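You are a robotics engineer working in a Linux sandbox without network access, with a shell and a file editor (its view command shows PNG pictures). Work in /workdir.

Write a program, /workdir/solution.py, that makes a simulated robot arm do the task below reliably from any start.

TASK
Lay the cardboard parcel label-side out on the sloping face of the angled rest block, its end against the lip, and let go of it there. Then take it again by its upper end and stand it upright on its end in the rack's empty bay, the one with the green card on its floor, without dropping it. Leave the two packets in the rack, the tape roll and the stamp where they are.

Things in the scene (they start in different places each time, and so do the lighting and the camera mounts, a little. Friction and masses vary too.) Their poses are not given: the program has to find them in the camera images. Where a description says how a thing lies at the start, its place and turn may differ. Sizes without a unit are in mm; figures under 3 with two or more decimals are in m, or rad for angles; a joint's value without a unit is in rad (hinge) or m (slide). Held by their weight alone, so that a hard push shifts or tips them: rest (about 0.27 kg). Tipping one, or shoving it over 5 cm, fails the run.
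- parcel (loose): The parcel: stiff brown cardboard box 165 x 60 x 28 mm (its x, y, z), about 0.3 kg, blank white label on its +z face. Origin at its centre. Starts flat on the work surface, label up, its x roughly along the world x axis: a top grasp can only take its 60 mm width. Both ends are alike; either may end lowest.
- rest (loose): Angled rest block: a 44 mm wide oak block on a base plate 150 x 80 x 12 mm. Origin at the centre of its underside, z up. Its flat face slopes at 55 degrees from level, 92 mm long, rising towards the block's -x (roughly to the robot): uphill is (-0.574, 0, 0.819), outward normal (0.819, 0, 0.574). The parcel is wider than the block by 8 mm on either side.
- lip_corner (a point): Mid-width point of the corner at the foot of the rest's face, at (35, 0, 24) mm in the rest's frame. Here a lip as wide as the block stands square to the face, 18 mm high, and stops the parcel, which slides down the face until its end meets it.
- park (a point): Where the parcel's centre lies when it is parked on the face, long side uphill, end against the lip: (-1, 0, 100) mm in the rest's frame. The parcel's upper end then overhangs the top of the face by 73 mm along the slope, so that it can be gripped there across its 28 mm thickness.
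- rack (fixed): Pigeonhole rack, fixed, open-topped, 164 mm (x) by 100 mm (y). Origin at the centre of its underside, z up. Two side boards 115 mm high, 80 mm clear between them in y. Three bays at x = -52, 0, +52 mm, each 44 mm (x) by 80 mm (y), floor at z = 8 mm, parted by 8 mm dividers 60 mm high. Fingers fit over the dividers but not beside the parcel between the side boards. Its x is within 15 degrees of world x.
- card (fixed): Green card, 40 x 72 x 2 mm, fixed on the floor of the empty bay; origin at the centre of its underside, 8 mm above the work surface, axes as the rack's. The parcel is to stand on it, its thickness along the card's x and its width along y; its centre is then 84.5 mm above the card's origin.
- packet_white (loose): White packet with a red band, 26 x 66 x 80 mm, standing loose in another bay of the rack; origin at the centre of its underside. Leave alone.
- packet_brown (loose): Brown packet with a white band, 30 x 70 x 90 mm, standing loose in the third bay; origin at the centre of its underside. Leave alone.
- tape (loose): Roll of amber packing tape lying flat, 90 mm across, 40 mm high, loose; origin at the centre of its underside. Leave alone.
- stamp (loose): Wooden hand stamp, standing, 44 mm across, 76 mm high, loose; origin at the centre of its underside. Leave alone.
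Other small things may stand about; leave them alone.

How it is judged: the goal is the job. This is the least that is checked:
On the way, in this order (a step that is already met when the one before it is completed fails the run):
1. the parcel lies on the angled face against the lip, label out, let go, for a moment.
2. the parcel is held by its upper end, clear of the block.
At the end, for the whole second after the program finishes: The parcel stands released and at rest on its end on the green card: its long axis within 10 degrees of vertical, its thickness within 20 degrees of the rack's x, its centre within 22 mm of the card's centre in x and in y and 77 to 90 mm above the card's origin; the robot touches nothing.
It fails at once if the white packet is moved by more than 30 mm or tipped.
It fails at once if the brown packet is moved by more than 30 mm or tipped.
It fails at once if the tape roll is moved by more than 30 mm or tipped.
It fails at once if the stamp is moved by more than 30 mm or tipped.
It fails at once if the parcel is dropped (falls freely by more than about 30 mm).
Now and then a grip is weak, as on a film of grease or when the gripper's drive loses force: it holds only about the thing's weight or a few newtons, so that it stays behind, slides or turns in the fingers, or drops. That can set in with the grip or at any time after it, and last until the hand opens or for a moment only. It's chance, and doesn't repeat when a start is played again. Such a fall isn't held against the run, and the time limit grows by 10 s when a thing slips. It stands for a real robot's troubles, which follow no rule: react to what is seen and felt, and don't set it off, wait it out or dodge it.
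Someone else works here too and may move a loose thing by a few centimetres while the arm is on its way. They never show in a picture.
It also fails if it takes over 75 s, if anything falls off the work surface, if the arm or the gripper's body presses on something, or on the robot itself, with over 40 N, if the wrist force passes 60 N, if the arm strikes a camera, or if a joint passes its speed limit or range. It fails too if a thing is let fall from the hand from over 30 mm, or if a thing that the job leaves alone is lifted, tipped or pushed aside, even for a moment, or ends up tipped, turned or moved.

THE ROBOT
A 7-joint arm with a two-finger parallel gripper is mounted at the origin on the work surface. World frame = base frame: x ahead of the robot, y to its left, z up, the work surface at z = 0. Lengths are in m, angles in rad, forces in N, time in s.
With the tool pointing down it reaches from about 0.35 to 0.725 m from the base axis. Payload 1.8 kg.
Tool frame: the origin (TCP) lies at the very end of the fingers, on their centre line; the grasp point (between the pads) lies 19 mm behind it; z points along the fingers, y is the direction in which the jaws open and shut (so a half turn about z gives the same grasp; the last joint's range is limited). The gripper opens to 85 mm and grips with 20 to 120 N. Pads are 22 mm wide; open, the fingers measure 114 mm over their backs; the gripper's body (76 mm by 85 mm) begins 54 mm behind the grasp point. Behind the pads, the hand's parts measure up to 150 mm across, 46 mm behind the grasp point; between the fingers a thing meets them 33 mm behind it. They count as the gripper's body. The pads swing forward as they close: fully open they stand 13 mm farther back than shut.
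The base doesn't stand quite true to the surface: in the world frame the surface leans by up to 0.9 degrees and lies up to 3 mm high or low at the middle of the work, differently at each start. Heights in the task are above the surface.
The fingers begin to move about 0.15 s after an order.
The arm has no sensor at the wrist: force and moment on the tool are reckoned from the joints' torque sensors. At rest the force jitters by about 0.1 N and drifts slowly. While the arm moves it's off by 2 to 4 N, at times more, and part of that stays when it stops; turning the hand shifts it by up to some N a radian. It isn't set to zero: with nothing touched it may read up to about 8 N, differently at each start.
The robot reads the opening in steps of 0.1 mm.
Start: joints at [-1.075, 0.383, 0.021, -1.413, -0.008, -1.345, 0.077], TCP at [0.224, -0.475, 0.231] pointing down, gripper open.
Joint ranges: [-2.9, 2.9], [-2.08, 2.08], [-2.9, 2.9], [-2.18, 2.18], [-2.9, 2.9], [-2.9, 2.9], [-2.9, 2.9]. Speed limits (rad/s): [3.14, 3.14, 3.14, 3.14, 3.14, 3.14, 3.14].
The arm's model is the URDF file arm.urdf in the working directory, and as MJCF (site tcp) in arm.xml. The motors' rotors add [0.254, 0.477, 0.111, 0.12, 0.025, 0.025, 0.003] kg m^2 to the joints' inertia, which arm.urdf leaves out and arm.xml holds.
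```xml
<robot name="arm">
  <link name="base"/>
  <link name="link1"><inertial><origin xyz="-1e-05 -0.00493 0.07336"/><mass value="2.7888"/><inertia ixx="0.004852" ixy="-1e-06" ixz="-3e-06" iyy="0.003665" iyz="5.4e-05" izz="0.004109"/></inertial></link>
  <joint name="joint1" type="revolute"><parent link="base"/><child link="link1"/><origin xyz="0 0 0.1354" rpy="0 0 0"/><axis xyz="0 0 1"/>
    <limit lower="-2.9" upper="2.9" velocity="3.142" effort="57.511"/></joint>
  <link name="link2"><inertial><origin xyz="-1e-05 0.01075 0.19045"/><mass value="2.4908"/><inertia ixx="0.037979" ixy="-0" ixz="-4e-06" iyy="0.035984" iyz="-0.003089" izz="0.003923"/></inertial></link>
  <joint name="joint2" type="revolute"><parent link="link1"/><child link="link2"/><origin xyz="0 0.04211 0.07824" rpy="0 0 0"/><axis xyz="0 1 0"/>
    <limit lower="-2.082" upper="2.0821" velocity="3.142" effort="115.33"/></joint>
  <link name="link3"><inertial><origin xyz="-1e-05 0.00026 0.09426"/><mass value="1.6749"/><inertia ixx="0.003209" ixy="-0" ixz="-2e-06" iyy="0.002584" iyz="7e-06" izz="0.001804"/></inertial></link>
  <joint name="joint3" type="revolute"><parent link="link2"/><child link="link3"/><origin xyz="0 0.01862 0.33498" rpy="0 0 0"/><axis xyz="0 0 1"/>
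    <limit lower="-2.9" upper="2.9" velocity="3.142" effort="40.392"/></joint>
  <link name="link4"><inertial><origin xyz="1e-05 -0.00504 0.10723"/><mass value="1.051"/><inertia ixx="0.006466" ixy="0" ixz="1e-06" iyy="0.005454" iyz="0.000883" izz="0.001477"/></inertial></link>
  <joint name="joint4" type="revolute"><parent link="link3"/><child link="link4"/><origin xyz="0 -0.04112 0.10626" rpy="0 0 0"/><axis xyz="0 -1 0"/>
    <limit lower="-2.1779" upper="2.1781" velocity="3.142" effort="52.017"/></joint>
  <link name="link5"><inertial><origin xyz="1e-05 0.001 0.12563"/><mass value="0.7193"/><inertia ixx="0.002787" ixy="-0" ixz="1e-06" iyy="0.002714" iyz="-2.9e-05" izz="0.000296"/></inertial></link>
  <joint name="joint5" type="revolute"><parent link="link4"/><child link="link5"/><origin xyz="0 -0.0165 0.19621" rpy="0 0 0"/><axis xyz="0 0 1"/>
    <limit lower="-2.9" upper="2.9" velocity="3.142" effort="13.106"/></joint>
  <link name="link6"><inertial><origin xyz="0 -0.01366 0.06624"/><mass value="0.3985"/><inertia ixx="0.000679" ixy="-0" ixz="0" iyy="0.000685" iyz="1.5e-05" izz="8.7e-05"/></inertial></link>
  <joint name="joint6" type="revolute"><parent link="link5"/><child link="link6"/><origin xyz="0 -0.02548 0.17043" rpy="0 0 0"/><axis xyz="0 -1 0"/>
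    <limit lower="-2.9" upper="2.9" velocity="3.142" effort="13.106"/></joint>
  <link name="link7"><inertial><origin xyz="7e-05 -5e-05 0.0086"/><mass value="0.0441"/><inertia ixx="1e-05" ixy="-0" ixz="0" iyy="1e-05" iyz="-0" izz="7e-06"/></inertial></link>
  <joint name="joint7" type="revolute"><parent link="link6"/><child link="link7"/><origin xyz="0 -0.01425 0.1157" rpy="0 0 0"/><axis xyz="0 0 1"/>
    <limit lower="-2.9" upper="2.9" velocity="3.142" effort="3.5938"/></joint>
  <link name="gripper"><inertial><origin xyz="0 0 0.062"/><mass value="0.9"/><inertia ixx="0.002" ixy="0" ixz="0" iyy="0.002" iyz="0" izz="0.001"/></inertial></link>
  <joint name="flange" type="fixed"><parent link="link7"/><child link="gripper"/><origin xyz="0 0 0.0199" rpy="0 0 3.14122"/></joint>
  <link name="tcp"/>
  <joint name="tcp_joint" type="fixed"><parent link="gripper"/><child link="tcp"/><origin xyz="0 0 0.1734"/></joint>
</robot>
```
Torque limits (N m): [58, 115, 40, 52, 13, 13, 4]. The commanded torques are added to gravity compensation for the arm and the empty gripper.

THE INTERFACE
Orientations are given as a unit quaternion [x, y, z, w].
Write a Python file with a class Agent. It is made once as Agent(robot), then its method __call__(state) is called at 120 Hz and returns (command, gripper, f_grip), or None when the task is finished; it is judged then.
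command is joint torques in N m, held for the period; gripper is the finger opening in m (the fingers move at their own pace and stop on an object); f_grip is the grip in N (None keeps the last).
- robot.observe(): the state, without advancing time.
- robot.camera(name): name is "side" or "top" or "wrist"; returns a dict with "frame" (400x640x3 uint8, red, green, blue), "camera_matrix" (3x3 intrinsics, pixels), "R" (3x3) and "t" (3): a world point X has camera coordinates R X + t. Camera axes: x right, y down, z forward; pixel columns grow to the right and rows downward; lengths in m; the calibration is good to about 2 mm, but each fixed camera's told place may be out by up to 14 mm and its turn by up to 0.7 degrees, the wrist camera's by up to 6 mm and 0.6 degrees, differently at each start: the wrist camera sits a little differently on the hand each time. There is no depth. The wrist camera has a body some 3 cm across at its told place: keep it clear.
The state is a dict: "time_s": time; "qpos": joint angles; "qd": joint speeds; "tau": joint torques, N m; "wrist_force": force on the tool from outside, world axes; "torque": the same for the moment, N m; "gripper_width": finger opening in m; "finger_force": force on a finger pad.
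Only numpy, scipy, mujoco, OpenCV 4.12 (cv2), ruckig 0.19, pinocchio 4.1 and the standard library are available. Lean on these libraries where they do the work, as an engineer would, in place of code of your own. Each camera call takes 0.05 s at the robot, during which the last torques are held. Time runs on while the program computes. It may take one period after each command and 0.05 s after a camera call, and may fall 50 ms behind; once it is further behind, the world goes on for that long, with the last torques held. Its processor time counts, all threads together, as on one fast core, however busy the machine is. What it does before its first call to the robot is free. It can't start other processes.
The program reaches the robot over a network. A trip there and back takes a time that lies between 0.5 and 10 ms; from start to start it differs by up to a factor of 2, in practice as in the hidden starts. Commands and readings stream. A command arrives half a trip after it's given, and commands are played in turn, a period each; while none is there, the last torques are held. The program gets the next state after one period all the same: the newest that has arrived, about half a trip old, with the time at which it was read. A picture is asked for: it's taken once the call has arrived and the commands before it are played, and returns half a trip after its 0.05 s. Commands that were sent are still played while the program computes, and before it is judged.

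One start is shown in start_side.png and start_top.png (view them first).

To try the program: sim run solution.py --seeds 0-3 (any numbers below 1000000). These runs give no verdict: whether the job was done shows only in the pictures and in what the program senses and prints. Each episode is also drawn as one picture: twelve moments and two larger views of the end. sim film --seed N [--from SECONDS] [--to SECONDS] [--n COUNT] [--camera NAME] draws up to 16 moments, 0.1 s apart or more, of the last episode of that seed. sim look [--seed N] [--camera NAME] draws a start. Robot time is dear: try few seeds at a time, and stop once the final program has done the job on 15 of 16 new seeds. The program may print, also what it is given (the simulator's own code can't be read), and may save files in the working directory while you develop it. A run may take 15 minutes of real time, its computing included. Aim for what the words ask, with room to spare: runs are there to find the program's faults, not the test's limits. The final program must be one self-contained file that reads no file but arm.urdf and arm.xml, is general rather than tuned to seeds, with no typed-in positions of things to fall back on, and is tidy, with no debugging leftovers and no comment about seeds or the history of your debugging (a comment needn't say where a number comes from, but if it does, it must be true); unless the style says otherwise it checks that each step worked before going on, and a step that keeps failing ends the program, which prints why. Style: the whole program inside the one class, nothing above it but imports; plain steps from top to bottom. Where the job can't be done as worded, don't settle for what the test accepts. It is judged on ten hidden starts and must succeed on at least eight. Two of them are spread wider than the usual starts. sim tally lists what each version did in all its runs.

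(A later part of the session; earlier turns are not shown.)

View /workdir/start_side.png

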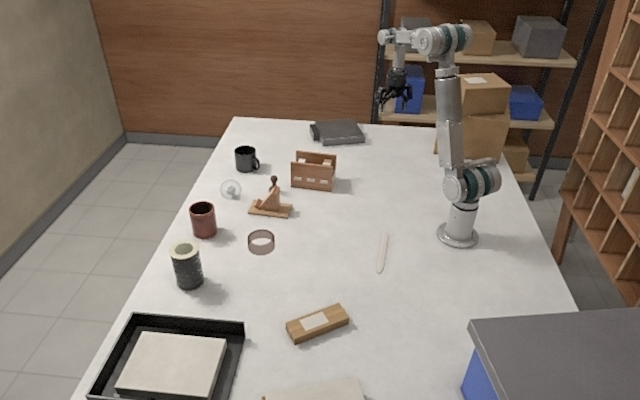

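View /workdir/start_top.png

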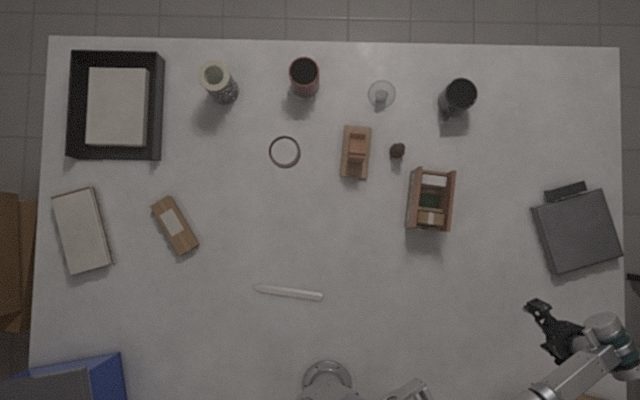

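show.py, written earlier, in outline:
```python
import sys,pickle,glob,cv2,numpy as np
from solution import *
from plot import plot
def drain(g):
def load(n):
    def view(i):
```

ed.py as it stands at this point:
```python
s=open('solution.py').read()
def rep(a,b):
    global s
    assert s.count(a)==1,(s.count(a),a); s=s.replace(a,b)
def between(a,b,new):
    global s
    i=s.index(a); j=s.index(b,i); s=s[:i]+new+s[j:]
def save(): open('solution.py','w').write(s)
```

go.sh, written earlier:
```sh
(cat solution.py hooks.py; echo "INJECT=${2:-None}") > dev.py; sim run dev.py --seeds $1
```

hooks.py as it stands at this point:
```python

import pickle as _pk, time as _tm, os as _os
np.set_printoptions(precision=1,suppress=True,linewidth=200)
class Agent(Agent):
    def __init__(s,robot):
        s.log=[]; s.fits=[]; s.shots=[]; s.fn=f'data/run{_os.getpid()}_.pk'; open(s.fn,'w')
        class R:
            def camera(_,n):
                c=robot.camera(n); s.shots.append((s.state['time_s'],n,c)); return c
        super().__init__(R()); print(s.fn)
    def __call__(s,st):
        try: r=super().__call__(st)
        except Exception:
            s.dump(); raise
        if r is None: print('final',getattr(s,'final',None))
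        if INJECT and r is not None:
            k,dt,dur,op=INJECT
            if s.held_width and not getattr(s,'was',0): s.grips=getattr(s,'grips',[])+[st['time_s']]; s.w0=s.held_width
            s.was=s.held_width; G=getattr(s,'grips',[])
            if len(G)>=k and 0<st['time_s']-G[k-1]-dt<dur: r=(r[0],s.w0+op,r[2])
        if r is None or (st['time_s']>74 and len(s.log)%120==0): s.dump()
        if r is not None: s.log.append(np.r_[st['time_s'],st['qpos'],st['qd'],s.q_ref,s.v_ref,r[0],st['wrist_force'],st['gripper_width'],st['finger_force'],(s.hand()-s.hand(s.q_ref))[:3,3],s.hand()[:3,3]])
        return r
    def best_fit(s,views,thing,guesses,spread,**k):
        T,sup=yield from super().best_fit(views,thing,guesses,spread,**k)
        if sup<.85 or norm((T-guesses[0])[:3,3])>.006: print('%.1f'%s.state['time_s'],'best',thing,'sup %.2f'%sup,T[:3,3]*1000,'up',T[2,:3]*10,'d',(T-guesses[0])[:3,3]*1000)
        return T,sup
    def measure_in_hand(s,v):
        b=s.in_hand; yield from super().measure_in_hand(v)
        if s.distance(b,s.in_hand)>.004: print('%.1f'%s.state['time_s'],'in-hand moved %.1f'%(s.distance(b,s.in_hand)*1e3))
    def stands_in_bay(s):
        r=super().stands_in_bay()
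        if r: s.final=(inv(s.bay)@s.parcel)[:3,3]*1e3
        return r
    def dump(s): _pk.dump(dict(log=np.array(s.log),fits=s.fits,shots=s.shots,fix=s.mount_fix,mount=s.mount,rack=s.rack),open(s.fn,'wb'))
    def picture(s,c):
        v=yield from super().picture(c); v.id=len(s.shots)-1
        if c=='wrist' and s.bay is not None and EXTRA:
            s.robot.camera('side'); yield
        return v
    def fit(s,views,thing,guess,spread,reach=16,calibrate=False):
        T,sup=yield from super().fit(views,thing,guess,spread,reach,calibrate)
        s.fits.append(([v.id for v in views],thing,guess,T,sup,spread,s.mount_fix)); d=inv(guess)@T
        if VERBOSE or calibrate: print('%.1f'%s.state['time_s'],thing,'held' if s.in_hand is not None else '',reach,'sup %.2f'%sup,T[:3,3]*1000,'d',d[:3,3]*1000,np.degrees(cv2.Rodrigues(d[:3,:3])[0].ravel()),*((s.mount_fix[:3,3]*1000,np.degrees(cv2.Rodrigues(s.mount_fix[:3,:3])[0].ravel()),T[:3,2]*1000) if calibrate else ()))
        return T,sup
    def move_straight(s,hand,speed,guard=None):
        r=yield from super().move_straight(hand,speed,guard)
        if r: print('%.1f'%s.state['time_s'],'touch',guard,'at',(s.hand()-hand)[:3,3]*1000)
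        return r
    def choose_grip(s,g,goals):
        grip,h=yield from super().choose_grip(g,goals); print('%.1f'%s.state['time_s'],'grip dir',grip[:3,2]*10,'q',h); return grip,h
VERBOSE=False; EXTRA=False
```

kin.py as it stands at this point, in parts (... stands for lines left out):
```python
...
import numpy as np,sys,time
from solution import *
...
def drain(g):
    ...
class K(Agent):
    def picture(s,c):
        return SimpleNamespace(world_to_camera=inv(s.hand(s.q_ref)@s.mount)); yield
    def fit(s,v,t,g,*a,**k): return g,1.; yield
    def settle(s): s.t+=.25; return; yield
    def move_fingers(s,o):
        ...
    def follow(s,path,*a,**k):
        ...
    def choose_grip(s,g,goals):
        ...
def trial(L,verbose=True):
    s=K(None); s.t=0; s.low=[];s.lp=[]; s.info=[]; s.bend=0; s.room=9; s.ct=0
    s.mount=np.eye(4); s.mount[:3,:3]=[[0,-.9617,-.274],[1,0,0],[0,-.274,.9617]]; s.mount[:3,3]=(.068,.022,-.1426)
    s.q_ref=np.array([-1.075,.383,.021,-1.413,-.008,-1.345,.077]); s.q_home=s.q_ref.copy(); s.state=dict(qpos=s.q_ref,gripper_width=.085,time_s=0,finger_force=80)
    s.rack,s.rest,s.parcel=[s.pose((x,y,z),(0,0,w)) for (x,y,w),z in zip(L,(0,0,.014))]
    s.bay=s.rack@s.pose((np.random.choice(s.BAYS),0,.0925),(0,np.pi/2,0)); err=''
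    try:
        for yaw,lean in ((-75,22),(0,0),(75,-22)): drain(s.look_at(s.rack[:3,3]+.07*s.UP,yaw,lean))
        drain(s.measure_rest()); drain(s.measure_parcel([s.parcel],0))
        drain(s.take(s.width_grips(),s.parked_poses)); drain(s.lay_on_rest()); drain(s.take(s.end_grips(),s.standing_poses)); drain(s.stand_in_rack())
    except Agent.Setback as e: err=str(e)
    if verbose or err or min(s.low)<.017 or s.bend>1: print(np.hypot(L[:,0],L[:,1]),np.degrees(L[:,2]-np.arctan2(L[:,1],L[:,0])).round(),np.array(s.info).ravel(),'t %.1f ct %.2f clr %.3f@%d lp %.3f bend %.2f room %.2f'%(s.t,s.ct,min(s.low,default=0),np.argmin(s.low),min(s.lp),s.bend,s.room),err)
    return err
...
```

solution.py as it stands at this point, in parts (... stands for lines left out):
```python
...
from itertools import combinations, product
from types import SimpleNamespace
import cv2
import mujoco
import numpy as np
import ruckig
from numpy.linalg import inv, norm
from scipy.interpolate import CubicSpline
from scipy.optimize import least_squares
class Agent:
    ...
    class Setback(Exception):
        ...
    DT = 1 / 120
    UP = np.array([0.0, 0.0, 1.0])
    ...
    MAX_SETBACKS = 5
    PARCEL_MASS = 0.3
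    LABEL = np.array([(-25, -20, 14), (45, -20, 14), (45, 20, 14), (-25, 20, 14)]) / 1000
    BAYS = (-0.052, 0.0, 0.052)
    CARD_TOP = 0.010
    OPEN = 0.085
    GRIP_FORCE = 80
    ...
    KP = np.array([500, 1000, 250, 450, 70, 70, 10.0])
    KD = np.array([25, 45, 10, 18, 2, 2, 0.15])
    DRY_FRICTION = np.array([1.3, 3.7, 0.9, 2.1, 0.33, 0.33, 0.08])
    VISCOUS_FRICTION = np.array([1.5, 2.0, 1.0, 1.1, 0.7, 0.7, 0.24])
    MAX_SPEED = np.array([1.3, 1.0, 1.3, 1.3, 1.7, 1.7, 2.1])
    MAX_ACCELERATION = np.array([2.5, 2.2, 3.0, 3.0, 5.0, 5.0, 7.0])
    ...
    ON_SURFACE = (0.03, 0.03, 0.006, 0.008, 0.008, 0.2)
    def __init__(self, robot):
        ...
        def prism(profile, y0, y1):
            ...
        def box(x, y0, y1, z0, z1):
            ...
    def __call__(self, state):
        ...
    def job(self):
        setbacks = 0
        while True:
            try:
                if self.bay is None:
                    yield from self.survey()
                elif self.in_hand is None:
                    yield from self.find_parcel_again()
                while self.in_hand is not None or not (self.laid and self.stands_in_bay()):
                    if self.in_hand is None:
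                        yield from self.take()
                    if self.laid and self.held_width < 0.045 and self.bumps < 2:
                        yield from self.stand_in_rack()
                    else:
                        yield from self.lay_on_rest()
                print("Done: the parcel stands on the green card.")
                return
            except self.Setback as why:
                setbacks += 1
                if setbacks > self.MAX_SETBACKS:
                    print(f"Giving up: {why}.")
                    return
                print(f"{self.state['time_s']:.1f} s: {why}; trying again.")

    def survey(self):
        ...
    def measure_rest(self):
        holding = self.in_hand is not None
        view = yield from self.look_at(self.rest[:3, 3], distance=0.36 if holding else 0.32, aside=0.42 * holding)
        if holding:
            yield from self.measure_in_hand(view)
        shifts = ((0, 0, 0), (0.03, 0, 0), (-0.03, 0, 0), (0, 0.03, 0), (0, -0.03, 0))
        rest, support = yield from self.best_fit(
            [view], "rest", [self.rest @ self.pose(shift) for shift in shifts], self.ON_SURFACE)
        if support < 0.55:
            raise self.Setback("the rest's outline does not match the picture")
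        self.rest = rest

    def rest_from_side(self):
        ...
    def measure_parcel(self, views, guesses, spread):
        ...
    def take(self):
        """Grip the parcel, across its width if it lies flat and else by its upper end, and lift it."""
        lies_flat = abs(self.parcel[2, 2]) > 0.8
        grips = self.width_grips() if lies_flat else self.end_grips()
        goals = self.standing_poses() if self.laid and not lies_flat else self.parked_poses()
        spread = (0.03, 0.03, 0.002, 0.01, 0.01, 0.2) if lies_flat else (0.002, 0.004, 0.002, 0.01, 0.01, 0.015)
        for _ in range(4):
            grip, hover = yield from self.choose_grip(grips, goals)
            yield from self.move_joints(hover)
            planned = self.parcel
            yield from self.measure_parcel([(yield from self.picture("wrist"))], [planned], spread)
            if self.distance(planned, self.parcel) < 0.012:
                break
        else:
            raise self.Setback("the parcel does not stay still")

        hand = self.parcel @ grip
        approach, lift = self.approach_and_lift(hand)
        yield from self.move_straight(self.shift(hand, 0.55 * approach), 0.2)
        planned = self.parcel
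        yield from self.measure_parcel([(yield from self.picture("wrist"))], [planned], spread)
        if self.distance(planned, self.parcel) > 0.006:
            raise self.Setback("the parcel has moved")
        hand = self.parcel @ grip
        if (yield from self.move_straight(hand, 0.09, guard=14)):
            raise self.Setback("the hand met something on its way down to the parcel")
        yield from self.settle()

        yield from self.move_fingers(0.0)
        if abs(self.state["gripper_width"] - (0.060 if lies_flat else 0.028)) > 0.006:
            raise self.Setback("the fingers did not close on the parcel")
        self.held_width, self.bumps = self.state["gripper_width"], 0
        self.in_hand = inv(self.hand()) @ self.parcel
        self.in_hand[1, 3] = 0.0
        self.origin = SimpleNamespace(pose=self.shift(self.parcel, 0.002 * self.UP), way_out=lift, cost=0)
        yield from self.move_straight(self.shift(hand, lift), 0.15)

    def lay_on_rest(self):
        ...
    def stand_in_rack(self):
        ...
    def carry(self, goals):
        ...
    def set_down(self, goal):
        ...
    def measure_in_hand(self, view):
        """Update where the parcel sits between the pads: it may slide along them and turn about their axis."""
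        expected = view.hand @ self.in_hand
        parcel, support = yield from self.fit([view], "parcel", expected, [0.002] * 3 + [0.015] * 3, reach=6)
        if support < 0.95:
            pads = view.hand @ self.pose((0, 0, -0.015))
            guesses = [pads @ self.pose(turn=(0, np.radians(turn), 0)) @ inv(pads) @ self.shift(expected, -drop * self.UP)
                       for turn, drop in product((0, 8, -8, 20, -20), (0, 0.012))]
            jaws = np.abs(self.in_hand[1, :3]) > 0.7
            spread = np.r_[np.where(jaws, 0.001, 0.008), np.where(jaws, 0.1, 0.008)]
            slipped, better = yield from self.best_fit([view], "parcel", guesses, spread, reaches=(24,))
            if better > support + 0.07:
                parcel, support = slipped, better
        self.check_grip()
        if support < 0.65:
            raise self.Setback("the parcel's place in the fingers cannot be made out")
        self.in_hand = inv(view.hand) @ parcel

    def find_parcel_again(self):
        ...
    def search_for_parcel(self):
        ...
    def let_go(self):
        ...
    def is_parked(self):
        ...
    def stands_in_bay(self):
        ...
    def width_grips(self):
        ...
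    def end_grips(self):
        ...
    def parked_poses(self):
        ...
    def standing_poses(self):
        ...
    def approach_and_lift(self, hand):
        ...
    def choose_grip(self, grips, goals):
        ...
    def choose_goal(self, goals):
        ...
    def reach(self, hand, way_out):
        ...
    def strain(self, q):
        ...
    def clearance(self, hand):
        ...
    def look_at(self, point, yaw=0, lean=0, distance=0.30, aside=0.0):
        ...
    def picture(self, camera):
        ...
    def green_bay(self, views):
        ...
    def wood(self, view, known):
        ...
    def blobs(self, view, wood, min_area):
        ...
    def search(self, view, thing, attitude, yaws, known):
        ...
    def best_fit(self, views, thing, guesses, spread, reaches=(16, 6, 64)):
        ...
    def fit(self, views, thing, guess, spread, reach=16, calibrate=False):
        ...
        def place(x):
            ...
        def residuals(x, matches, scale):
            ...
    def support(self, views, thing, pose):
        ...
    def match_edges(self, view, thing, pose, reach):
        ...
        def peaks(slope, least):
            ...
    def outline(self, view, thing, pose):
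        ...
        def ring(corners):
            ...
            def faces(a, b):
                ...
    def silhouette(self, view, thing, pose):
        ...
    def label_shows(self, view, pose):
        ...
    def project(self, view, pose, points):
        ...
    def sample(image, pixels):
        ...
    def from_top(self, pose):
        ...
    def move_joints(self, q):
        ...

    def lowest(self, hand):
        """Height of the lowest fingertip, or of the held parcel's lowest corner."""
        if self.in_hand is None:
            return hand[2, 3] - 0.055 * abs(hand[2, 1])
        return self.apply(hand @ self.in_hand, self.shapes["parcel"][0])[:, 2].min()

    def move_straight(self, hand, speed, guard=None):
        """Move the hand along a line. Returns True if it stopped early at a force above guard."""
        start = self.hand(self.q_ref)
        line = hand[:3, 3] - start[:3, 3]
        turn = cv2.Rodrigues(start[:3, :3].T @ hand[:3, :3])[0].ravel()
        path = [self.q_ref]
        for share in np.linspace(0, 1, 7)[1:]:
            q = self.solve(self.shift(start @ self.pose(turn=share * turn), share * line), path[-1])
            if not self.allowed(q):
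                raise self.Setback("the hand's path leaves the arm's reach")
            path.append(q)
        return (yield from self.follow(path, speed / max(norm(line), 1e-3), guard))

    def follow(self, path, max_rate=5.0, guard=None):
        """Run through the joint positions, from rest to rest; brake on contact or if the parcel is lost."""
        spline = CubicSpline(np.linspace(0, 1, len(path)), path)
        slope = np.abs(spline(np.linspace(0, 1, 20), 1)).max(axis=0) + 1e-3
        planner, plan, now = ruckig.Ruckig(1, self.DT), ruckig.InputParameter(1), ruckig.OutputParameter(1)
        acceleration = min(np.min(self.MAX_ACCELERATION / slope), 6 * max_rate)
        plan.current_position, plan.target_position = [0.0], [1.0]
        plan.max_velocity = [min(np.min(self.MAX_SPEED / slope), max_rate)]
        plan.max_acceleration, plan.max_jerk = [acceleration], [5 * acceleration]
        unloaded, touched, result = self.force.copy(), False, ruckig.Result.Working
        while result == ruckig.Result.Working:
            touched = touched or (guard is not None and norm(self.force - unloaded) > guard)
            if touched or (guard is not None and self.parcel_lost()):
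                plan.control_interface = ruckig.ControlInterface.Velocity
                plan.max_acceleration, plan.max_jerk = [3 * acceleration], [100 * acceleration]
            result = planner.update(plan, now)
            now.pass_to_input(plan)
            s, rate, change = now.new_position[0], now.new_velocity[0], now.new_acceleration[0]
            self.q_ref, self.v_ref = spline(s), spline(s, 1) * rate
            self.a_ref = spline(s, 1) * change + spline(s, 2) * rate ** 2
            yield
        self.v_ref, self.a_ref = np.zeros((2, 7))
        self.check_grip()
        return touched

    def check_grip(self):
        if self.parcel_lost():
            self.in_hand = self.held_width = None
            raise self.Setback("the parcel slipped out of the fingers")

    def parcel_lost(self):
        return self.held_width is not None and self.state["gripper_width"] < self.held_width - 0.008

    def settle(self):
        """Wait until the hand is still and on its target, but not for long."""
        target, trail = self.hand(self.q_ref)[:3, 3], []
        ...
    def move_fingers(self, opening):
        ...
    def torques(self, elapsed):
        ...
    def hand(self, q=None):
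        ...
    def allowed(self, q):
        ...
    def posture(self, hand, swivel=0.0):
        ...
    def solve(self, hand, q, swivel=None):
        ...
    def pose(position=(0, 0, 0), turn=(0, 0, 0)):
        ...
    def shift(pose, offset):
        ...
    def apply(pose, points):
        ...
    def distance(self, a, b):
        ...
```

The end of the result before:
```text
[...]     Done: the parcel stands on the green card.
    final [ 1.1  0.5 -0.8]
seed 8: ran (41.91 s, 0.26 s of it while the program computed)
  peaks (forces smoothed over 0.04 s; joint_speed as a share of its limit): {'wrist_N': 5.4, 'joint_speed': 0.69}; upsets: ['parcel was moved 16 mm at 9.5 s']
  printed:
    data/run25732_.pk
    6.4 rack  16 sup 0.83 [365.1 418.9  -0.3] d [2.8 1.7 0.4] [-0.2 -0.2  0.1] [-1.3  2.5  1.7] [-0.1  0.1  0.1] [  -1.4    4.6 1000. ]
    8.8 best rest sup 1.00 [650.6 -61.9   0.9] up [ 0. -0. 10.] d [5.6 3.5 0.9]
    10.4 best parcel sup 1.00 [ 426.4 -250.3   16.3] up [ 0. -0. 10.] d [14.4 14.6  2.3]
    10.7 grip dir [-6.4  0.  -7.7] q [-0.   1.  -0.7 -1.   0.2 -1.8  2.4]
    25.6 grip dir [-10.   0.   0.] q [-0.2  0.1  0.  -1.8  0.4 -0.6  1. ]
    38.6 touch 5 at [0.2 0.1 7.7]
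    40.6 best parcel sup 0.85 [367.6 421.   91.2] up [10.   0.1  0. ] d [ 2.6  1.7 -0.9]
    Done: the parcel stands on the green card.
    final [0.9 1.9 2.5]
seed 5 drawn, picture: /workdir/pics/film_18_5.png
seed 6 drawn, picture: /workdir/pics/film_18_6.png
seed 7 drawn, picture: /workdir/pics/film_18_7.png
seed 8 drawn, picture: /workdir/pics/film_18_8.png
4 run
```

```bash
cd /workdir; python3 show.py 25725 14; python3 -c "
from show import *
np.set_printoptions(precision=3,suppress=True,linewidth=200)
D,a,view=load(25725);L=D['log'];print(L[(L[:,0]>13.2)&(L[:,0]<14.8)][::5][:,[0,36,37,38,39,40,46]])"
```

View /workdir/m.png

View /workdir/pics/film_18_6.png

```text
[[13.208 -3.213  1.644 -2.699  0.072  0.     0.008]
 [13.25  -3.102  1.105 -2.321  0.066  0.     0.008]
 [13.292 -8.982  2.818  2.706  0.06   4.89   0.009]
 [13.333 -4.166 -0.61   4.438  0.058 85.572  0.009]
 [13.375 -4.59   0.054  4.127  0.058 85.408  0.009]
 [13.417 -4.599 -0.091  3.727  0.058 85.326  0.009]
 [13.458 -4.307  0.154  2.723  0.058 85.224  0.009]
 [13.5   -3.698  0.403 -0.43   0.058 84.845  0.009]
 [13.542 -3.439  0.334 -3.616  0.058 84.423  0.009]
 [13.583 -3.695 -0.942 -5.249  0.059 20.002  0.009]
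 [13.625 -3.689  0.01  -4.591  0.06  11.663  0.012]
 [13.667 -3.836  0.972 -2.477  0.06   8.683  0.018]
 [13.708 -3.842  1.052 -3.855  0.06   2.864  0.025]
 [13.75  -4.501  2.079 -1.567  0.055  0.     0.033]
 [13.792 -5.725  0.277 -0.853  0.049  0.     0.041]
 [13.833 -3.738  0.74  -1.918  0.043  0.     0.048]
 [13.875 -3.44  -0.237 -2.011  0.036  0.     0.053]
 [13.917 -4.622  0.541 -4.81   0.029  0.     0.058]
 [13.958 -4.362  1.568 -3.855  0.023  0.     0.063]
 [14.    -3.645  0.815 -3.719  0.016  0.     0.07 ]
 [14.042 -4.477  0.989 -3.047  0.009  0.     0.076]
 [14.083 -4.655  1.897 -3.565  0.003  0.     0.083]
 [14.125 -3.948  0.927 -1.78   0.     0.     0.09 ]
 [14.167 -4.136  1.329 -1.642  0.     0.     0.097]
 [14.208 -4.039  2.874 -2.919  0.     0.     0.103]
 [14.25  -4.26   1.459 -4.04   0.     0.     0.109]
 [14.292 -2.9    1.852 -0.357  0.     0.     0.116]
 [14.333 -2.506  3.063 -3.038  0.     0.     0.122]
 [14.375 -2.62   1.721 -1.658  0.     0.     0.127]
 [14.417 -5.019  2.873 -1.116  0.     0.     0.132]
 [14.458 -5.122  2.416 -1.511  0.     0.     0.135]
 [14.5   -4.929  1.13  -1.49   0.     0.     0.137]
 [14.542 -5.01   0.878 -1.667  0.     0.     0.138]
 [14.583 -5.316  1.342 -1.599  0.     0.     0.138]
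 [14.625 -5.299  1.548 -0.977  0.     0.     0.138]
 [14.667 -4.668  0.583 -0.491  0.     0.     0.138]
 [14.708 -4.355  0.441 -0.983  0.     0.     0.138]
 [14.75  -4.768  0.608 -0.513  0.     0.     0.138]
 [14.792 -4.184  0.5    0.136  0.001  0.     0.138]]
```

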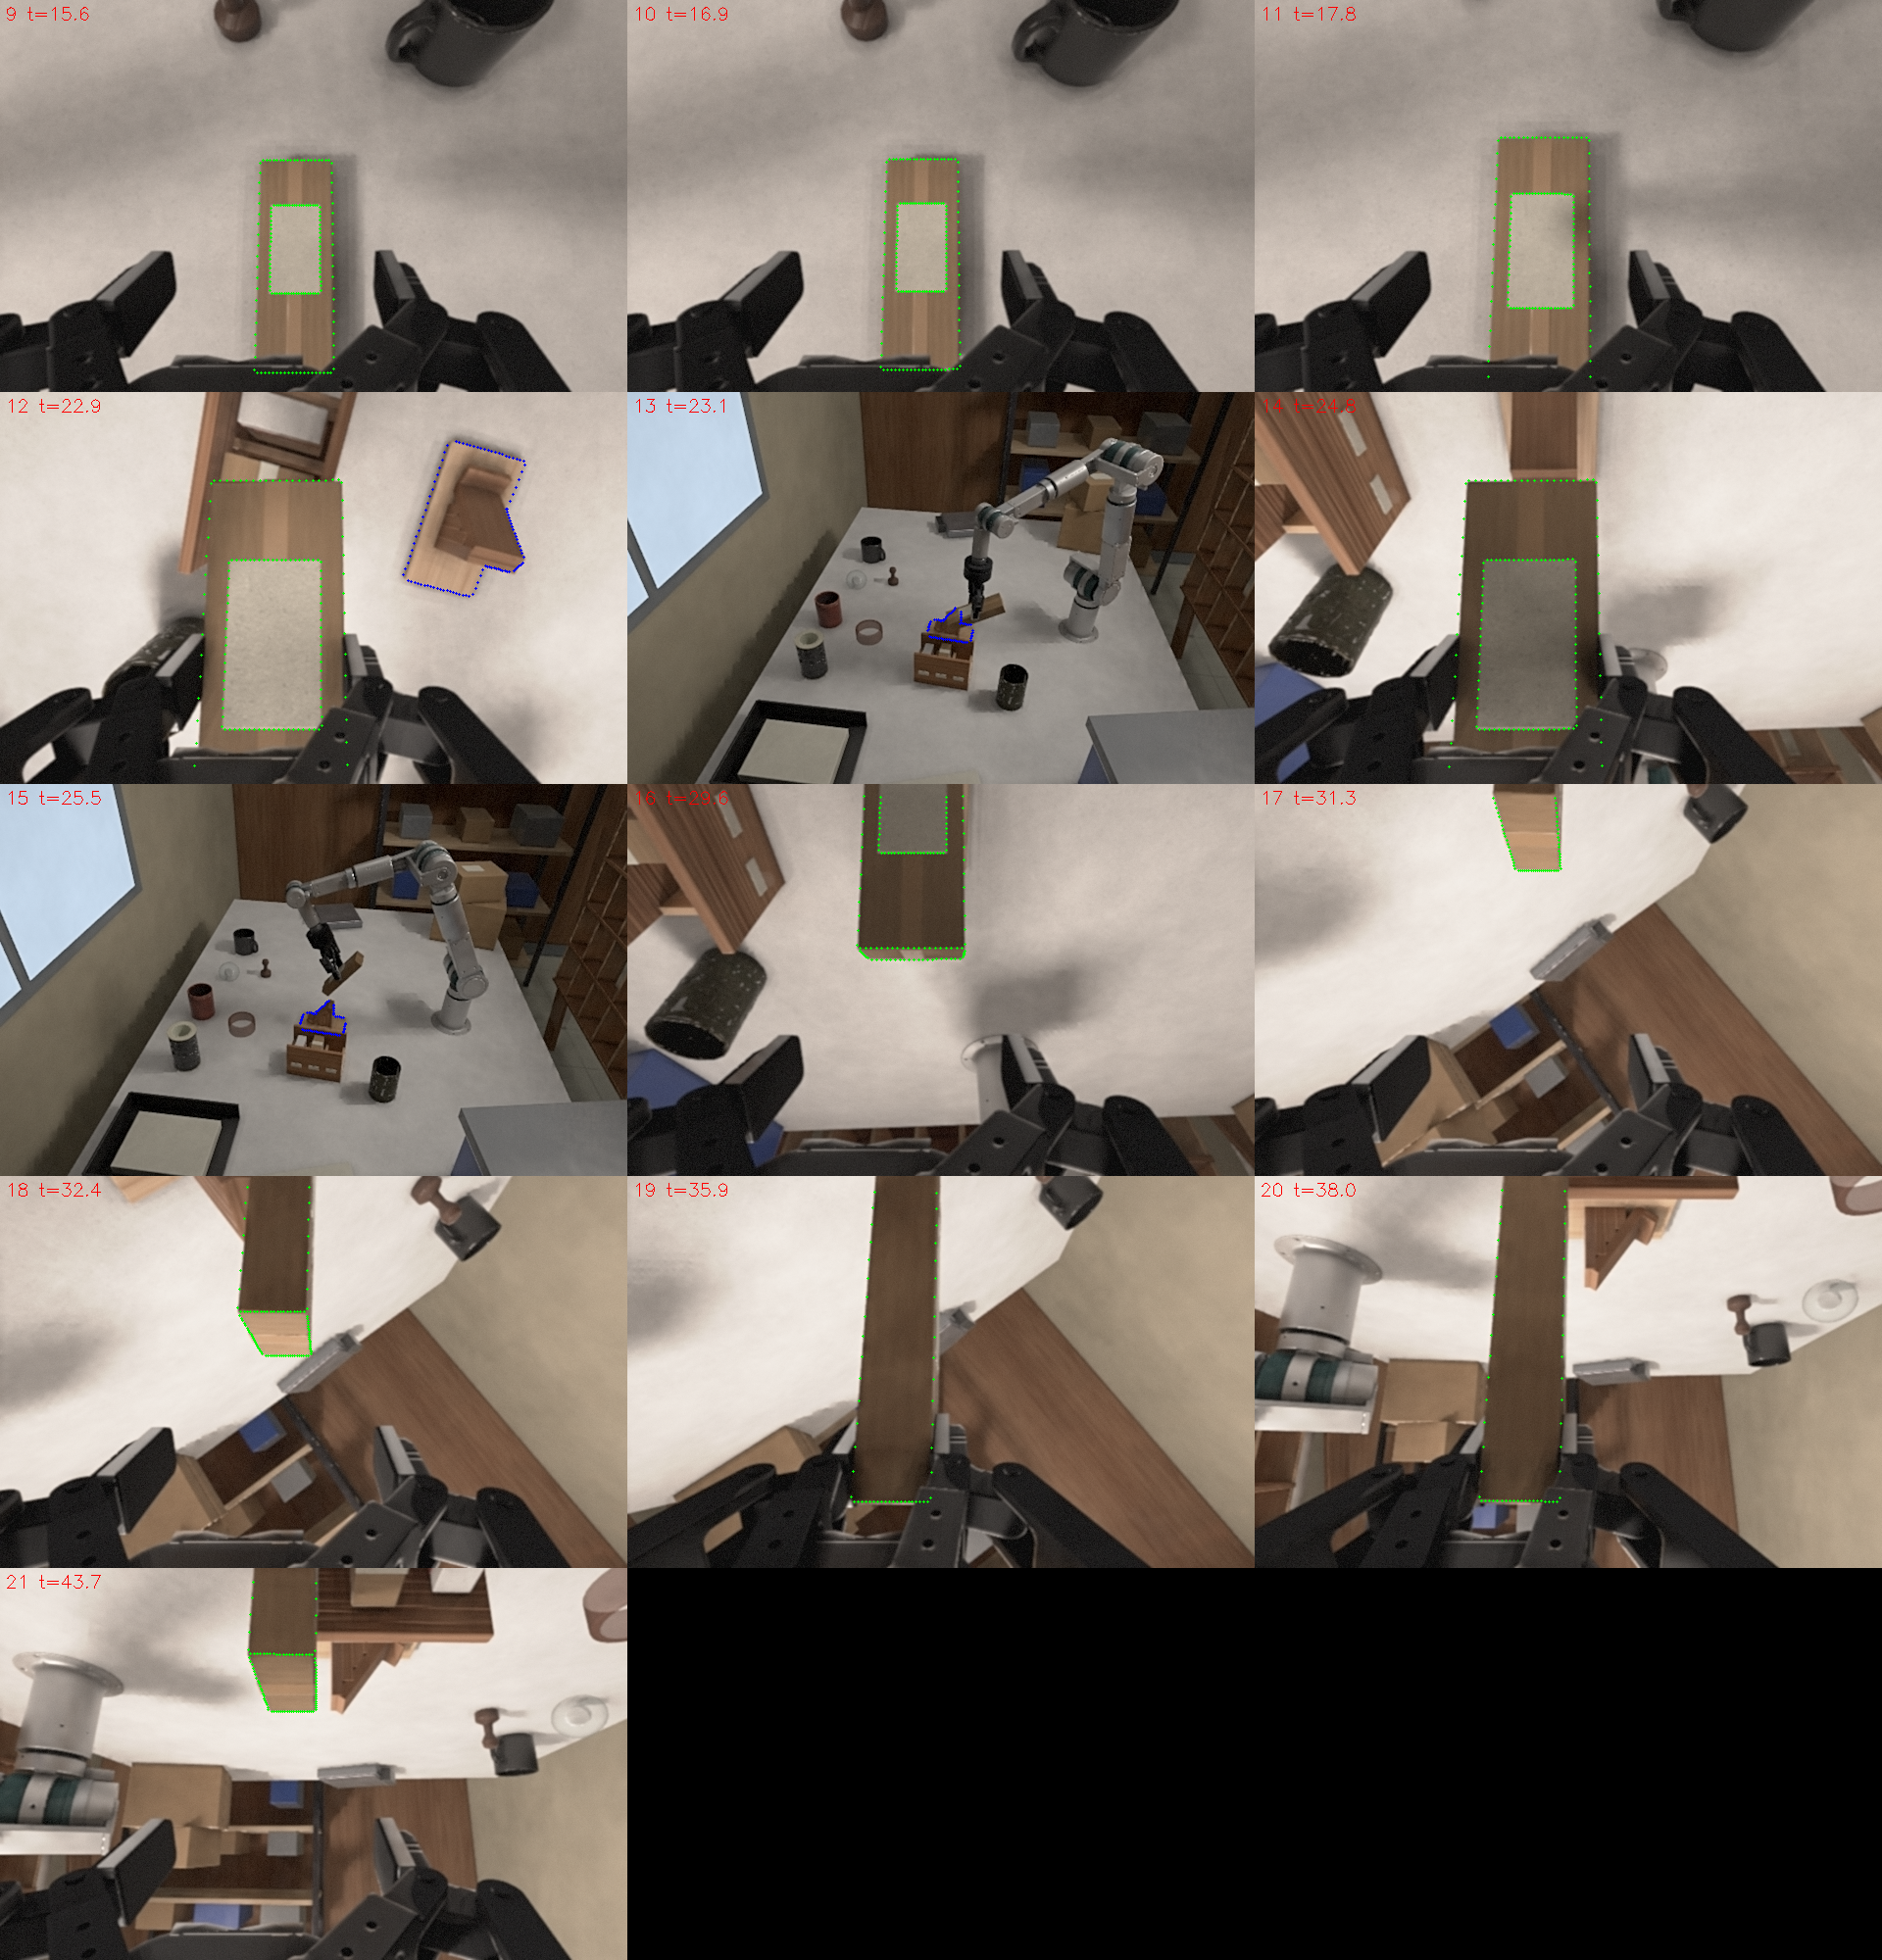

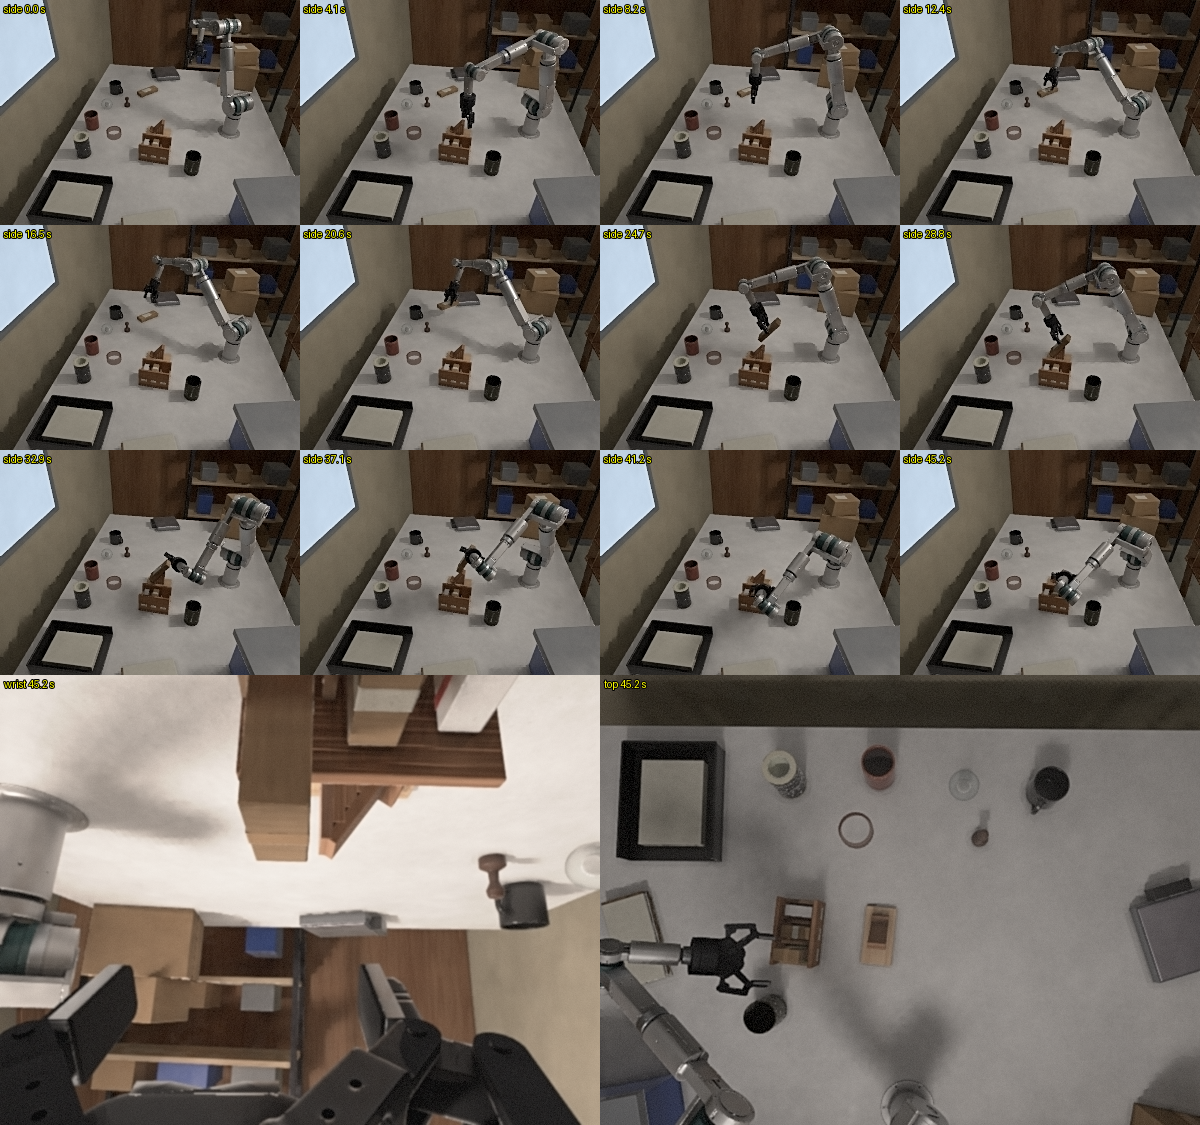

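```bash
cd /workdir; python3 - <<'E'
from ed import *
rep('''        holding = self.in_hand is not None
        view = yield from self.look_at(self.rest[:3, 3], distance=0.36 if holding else 0.32, aside=0.42 * holding)
        if holding:
            yield from self.measure_in_hand(view)
''','''        if self.in_hand is None:
            view = yield from self.look_at(self.rest[:3, 3], distance=0.32)
        else:
            # Look past the parcel, from the side away from the rack (the camera sits off the hand's middle)
            aside = 0.42 if self.rack[1, 3] < self.rest[1, 3] else -0.6
            view = yield from self.look_at(self.rest[:3, 3], distance=0.35, aside=aside)
            yield from self.measure_in_hand(view)
''')
rep('''        yield from self.move_straight(self.shift(hand, lift), 0.15)
''','''        yield from self.move_straight(self.shift(hand, lift), 0.15, stop=self.grip_is_weak)
        if self.grip_is_weak():
            yield from self.move_straight(hand, 0.1, guard=8)
            yield from self.let_go()
            raise self.Setback("the grip is weak")
''')
rep('''    def parcel_lost(self):''','''    def grip_is_weak(self):
        return self.state["finger_force"] < 0.35 * self.GRIP_FORCE

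    def parcel_lost(self):''')
rep('''    def move_straight(self, hand, speed, guard=None):
        """Move the hand along a line. Returns True if it stopped early at a force above guard."""''','''    def move_straight(self, hand, speed, guard=np.inf, stop=lambda: False):
        """Move the hand along a line. Returns True if it ended early, at a force above guard or on stop()."""''')
rep('''        return (yield from self.follow(path, speed / max(norm(line), 1e-3), guard))
''','''        unloaded = self.force.copy()
        return (yield from self.follow(path, speed / max(norm(line), 1e-3),
                                       lambda: norm(self.force - unloaded) > guard or stop() or self.parcel_lost()))
''')
rep('''max_rate=5.0, guard=None):
        """Run through the joint positions, from rest to rest; brake on contact or if the parcel is lost."""''','''max_rate=5.0, stop=lambda: False):
        """Run through the joint positions, from rest to rest. Returns True if stop() made it brake."""''')
rep('''        unloaded, touched, result = self.force.copy(), False, ruckig.Result.Working''','''        braking, result = False, ruckig.Result.Working''')
rep('''            touched = touched or (guard is not None and norm(self.force - unloaded) > guard)
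            if touched or (guard is not None and self.parcel_lost()):
''','''            if not braking and stop():
                braking = True
''')
rep("        return touched\n","        return braking\n")
rep('''        if support < 0.65:
            raise self.Setback("the parcel's place in the fingers cannot be made out")
        self.in_hand = inv(view.hand) @ parcel
''','''        if support > 0.55:
            self.in_hand = inv(view.hand) @ parcel
''')
save()
h=open('hooks.py').read().replace("def move_straight(s,hand,speed,guard=None):","def move_straight(s,hand,speed,guard=np.inf,**k):").replace("move_straight(hand,speed,guard)","move_straight(hand,speed,guard,**k)")
open('hooks.py','w').write(h)
E
sed -i 's/def fit(s,v,t,g,\*a,\*\*k): return g,1.; yield/def fit(s,v,t,g,*a,**k): return g,1.; yield/; s/return SimpleNamespace(world_to_camera=inv(s.hand(s.q_ref)@s.mount)); yield/return SimpleNamespace(hand=s.hand(s.q_ref)); yield/; s/drain(s.measure_parcel(\[s.parcel\],0))/drain(s.look_at(s.parcel[:3,3]))/; s/drain(s.take(s.width_grips(),s.parked_poses))/drain(s.take())/; s/drain(s.take(s.end_grips(),s.standing_poses))/drain(s.take())/; s/^    s.rack,s.rest/    s.force=np.zeros(3); s.rack,s.rest/' kin.py; python3 kin.py && sh go.sh 11-12 "(2,2.6,0.45,0.02)"
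```

```text
wide
[0.63 0.69 0.58] [46. -7.  4.] [] t 5.4 ct 0.00 clr 0.094@4 lp 9.000 bend 0.00 room 0.71 no grip on the parcel is within reach
1
seed 11: ran (73.65 s, 0.29 s of it while the program computed)
  peaks (forces smoothed over 0.04 s; joint_speed as a share of its limit): {'wrist_N': 8.16, 'joint_speed': 0.65}
  printed:
    data/run31403_.pk
    6.7 rack  16 sup 0.94 [392.  329.1  -6.5] d [1.6 6.6 1.5] [-0.2 -0.2  0.1] [2.  4.9 3.8] [-0.2  0.3  0.1] [  -4.3    3.  1000. ]
    10.4 grip dir [ 4.2 -0.  -9.1] q [-0.8  0.6  0.1 -1.4  0.4 -0.9 -1.2]
    16.9 in-hand moved 4.5
    23.7 grip dir [3.4 9.4 0. ] q [-1.   0.4  0.  -2.   1.  -1.7  0. ]
    30.6 best parcel sup 0.72 [ 407.4 -103.2  225.6] up [-8.1 -0.5  5.8] d [ 0.8 -2.9 -2.1]
    32.9 s: the parcel slipped out of the fingers; trying again.
    34.0 best parcel sup 0.14 [ 447.3 -113.6   97.2] up [-8.1 -0.   5.9] d [-0.3 -0.4 -0.1]
    41.6 grip dir [1.7 0.  9.8] q [ 0.4  0.3 -0.  -1.8 -0.  -0.8 -0. ]
    57.1 grip dir [-3.4  9.4 -0. ] q [-1.   0.4  0.  -2.   1.  -1.7  0. ]
    64.0 best parcel sup 0.68 [ 407.2 -102.6  225.9] up [ 8.1 -0.4 -5.9] d [ 0.8 -3.2 -2.2]
    67.0 best parcel sup 0.62 [339.6 334.2 223.6] up [9.9 1.1 0.1] d [-1.1 -4.8  2.2]
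    70.4 touch 5 at [-0.7  0.7  7. ]
    Done: the parcel stands on the green card.
    final [-0.6 -5.  -1.7]
seed 12: ran (69.68 s, 1.96 s of it while the program computed)
  peaks (forces smoothed over 0.04 s; joint_speed as a share of its limit): {'wrist_N': 26.99, 'joint_speed': 0.68}
  printed:
    data/run31405_.pk
    5.4 rack  16 sup 0.97 [ 431.2 -376.1    3.7] d [-0.5 -0.9 -1.5] [-0.2 -0.4 -0.2] [-0.6  0.3 -1.3] [ 0.1 -0.  -0. ] [  -7.1    5.9 1000. ]
    9.0 best parcel sup 1.00 [353.  325.6  13.7] up [ 0.1 -0.1 10. ] d [-5.8  3.5 -0.3]
    9.2 grip dir [-5.7  0.  -8.2] q [ 0.6  0.7  0.  -1.3  0.3 -1.7 -2.6]
    23.5 grip dir [-9.8  1.7 -0. ] q [ 0.6  0.2 -0.1 -1.9 -0.8 -0.8 -0.3]
    32.4 s: the parcel slipped out of the fingers; trying again.
    33.6 best parcel sup 0.00 [623.4  81.4 101. ] up [8.1 0.  5.9] d [0. 0. 0.]
    39.9 best parcel sup 0.92 [ 523.4 -452.5   34.5] up [-0.1 10.   0. ] d [-1.8  7.1  4.5]
    40.5 grip dir [-9.4 -3.4  0. ] q [-0.1  0.9 -0.2 -1.4 -1.1 -1.3  2.3]
    43.1 best parcel sup 0.78 [ 524.1 -452.4   34. ] up [-0.1 10.   0. ] d [ 0.7  0.1 -0.5]
    45.0 touch 14 at [  2.3 -18.9  77.7]
    45.0 s: the hand met something on its way down to the parcel; trying again.
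    47.2 grip dir [-9.4 -3.4  0. ] q [-0.1  0.9 -0.2 -1.4 -1.1 -1.3  2.3]
    48.6 best parcel sup 0.80 [ 524.4 -451.7   34.2] up [-0.2 10.   0. ] d [ 0. -0.  0.]
    50.5 touch 14 at [  1.  -18.6  78.2]
    50.5 s: the hand met something on its way down to the parcel; trying again.
    52.1 best parcel sup 0.82 [ 524.5 -451.2   34.6] up [-0.2 10.   0. ] d [0.2 0.4 0.5]
    52.7 grip dir [-9.4 -3.4  0. ] q [-0.1  0.9 -0.2 -1.4 -1.1 -1.3  2.3]
    54.1 best parcel sup 0.78 [ 524.5 -451.1   34.6] up [-0.2 10.   0. ] d [ 0.   0.  -0.1]
    56.0 touch 14 at [  1.  -18.6  78.4]
    56.0 s: the hand met something on its way down to the parcel; trying again.
    58.2 grip dir [-9.4 -3.4  0. ] q [-0.1  0.9 -0.2 -1.4 -1.1 -1.3  2.3]
    59.6 best parcel sup 0.82 [ 524.7 -450.2   35. ] up [-0.3 10.   0. ] d [ 0.   0.  -0.1]
    61.4 touch 14 at [ 0.9 -2.5 80.4]
    61.4 s: the hand met something on its way down to the parcel; trying again.
    63.5 grip dir [-9.4 -3.4  0. ] q [-0.1  0.9 -0.2 -1.4 -1.1 -1.3  2.3]
    66.7 touch 14 at [ 0.5 -2.3 80.3]
    Giving up: the hand met something on its way down to the parcel.
    final None
seed 11 drawn, picture: /workdir/pics/film_20_11.png
seed 12 drawn, picture: /workdir/pics/film_20_12.png
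2 run
```

View /workdir/pics/film_20_12.png

```bash
cd /workdir; python3 show.py 31403 55
```

View /workdir/m.png

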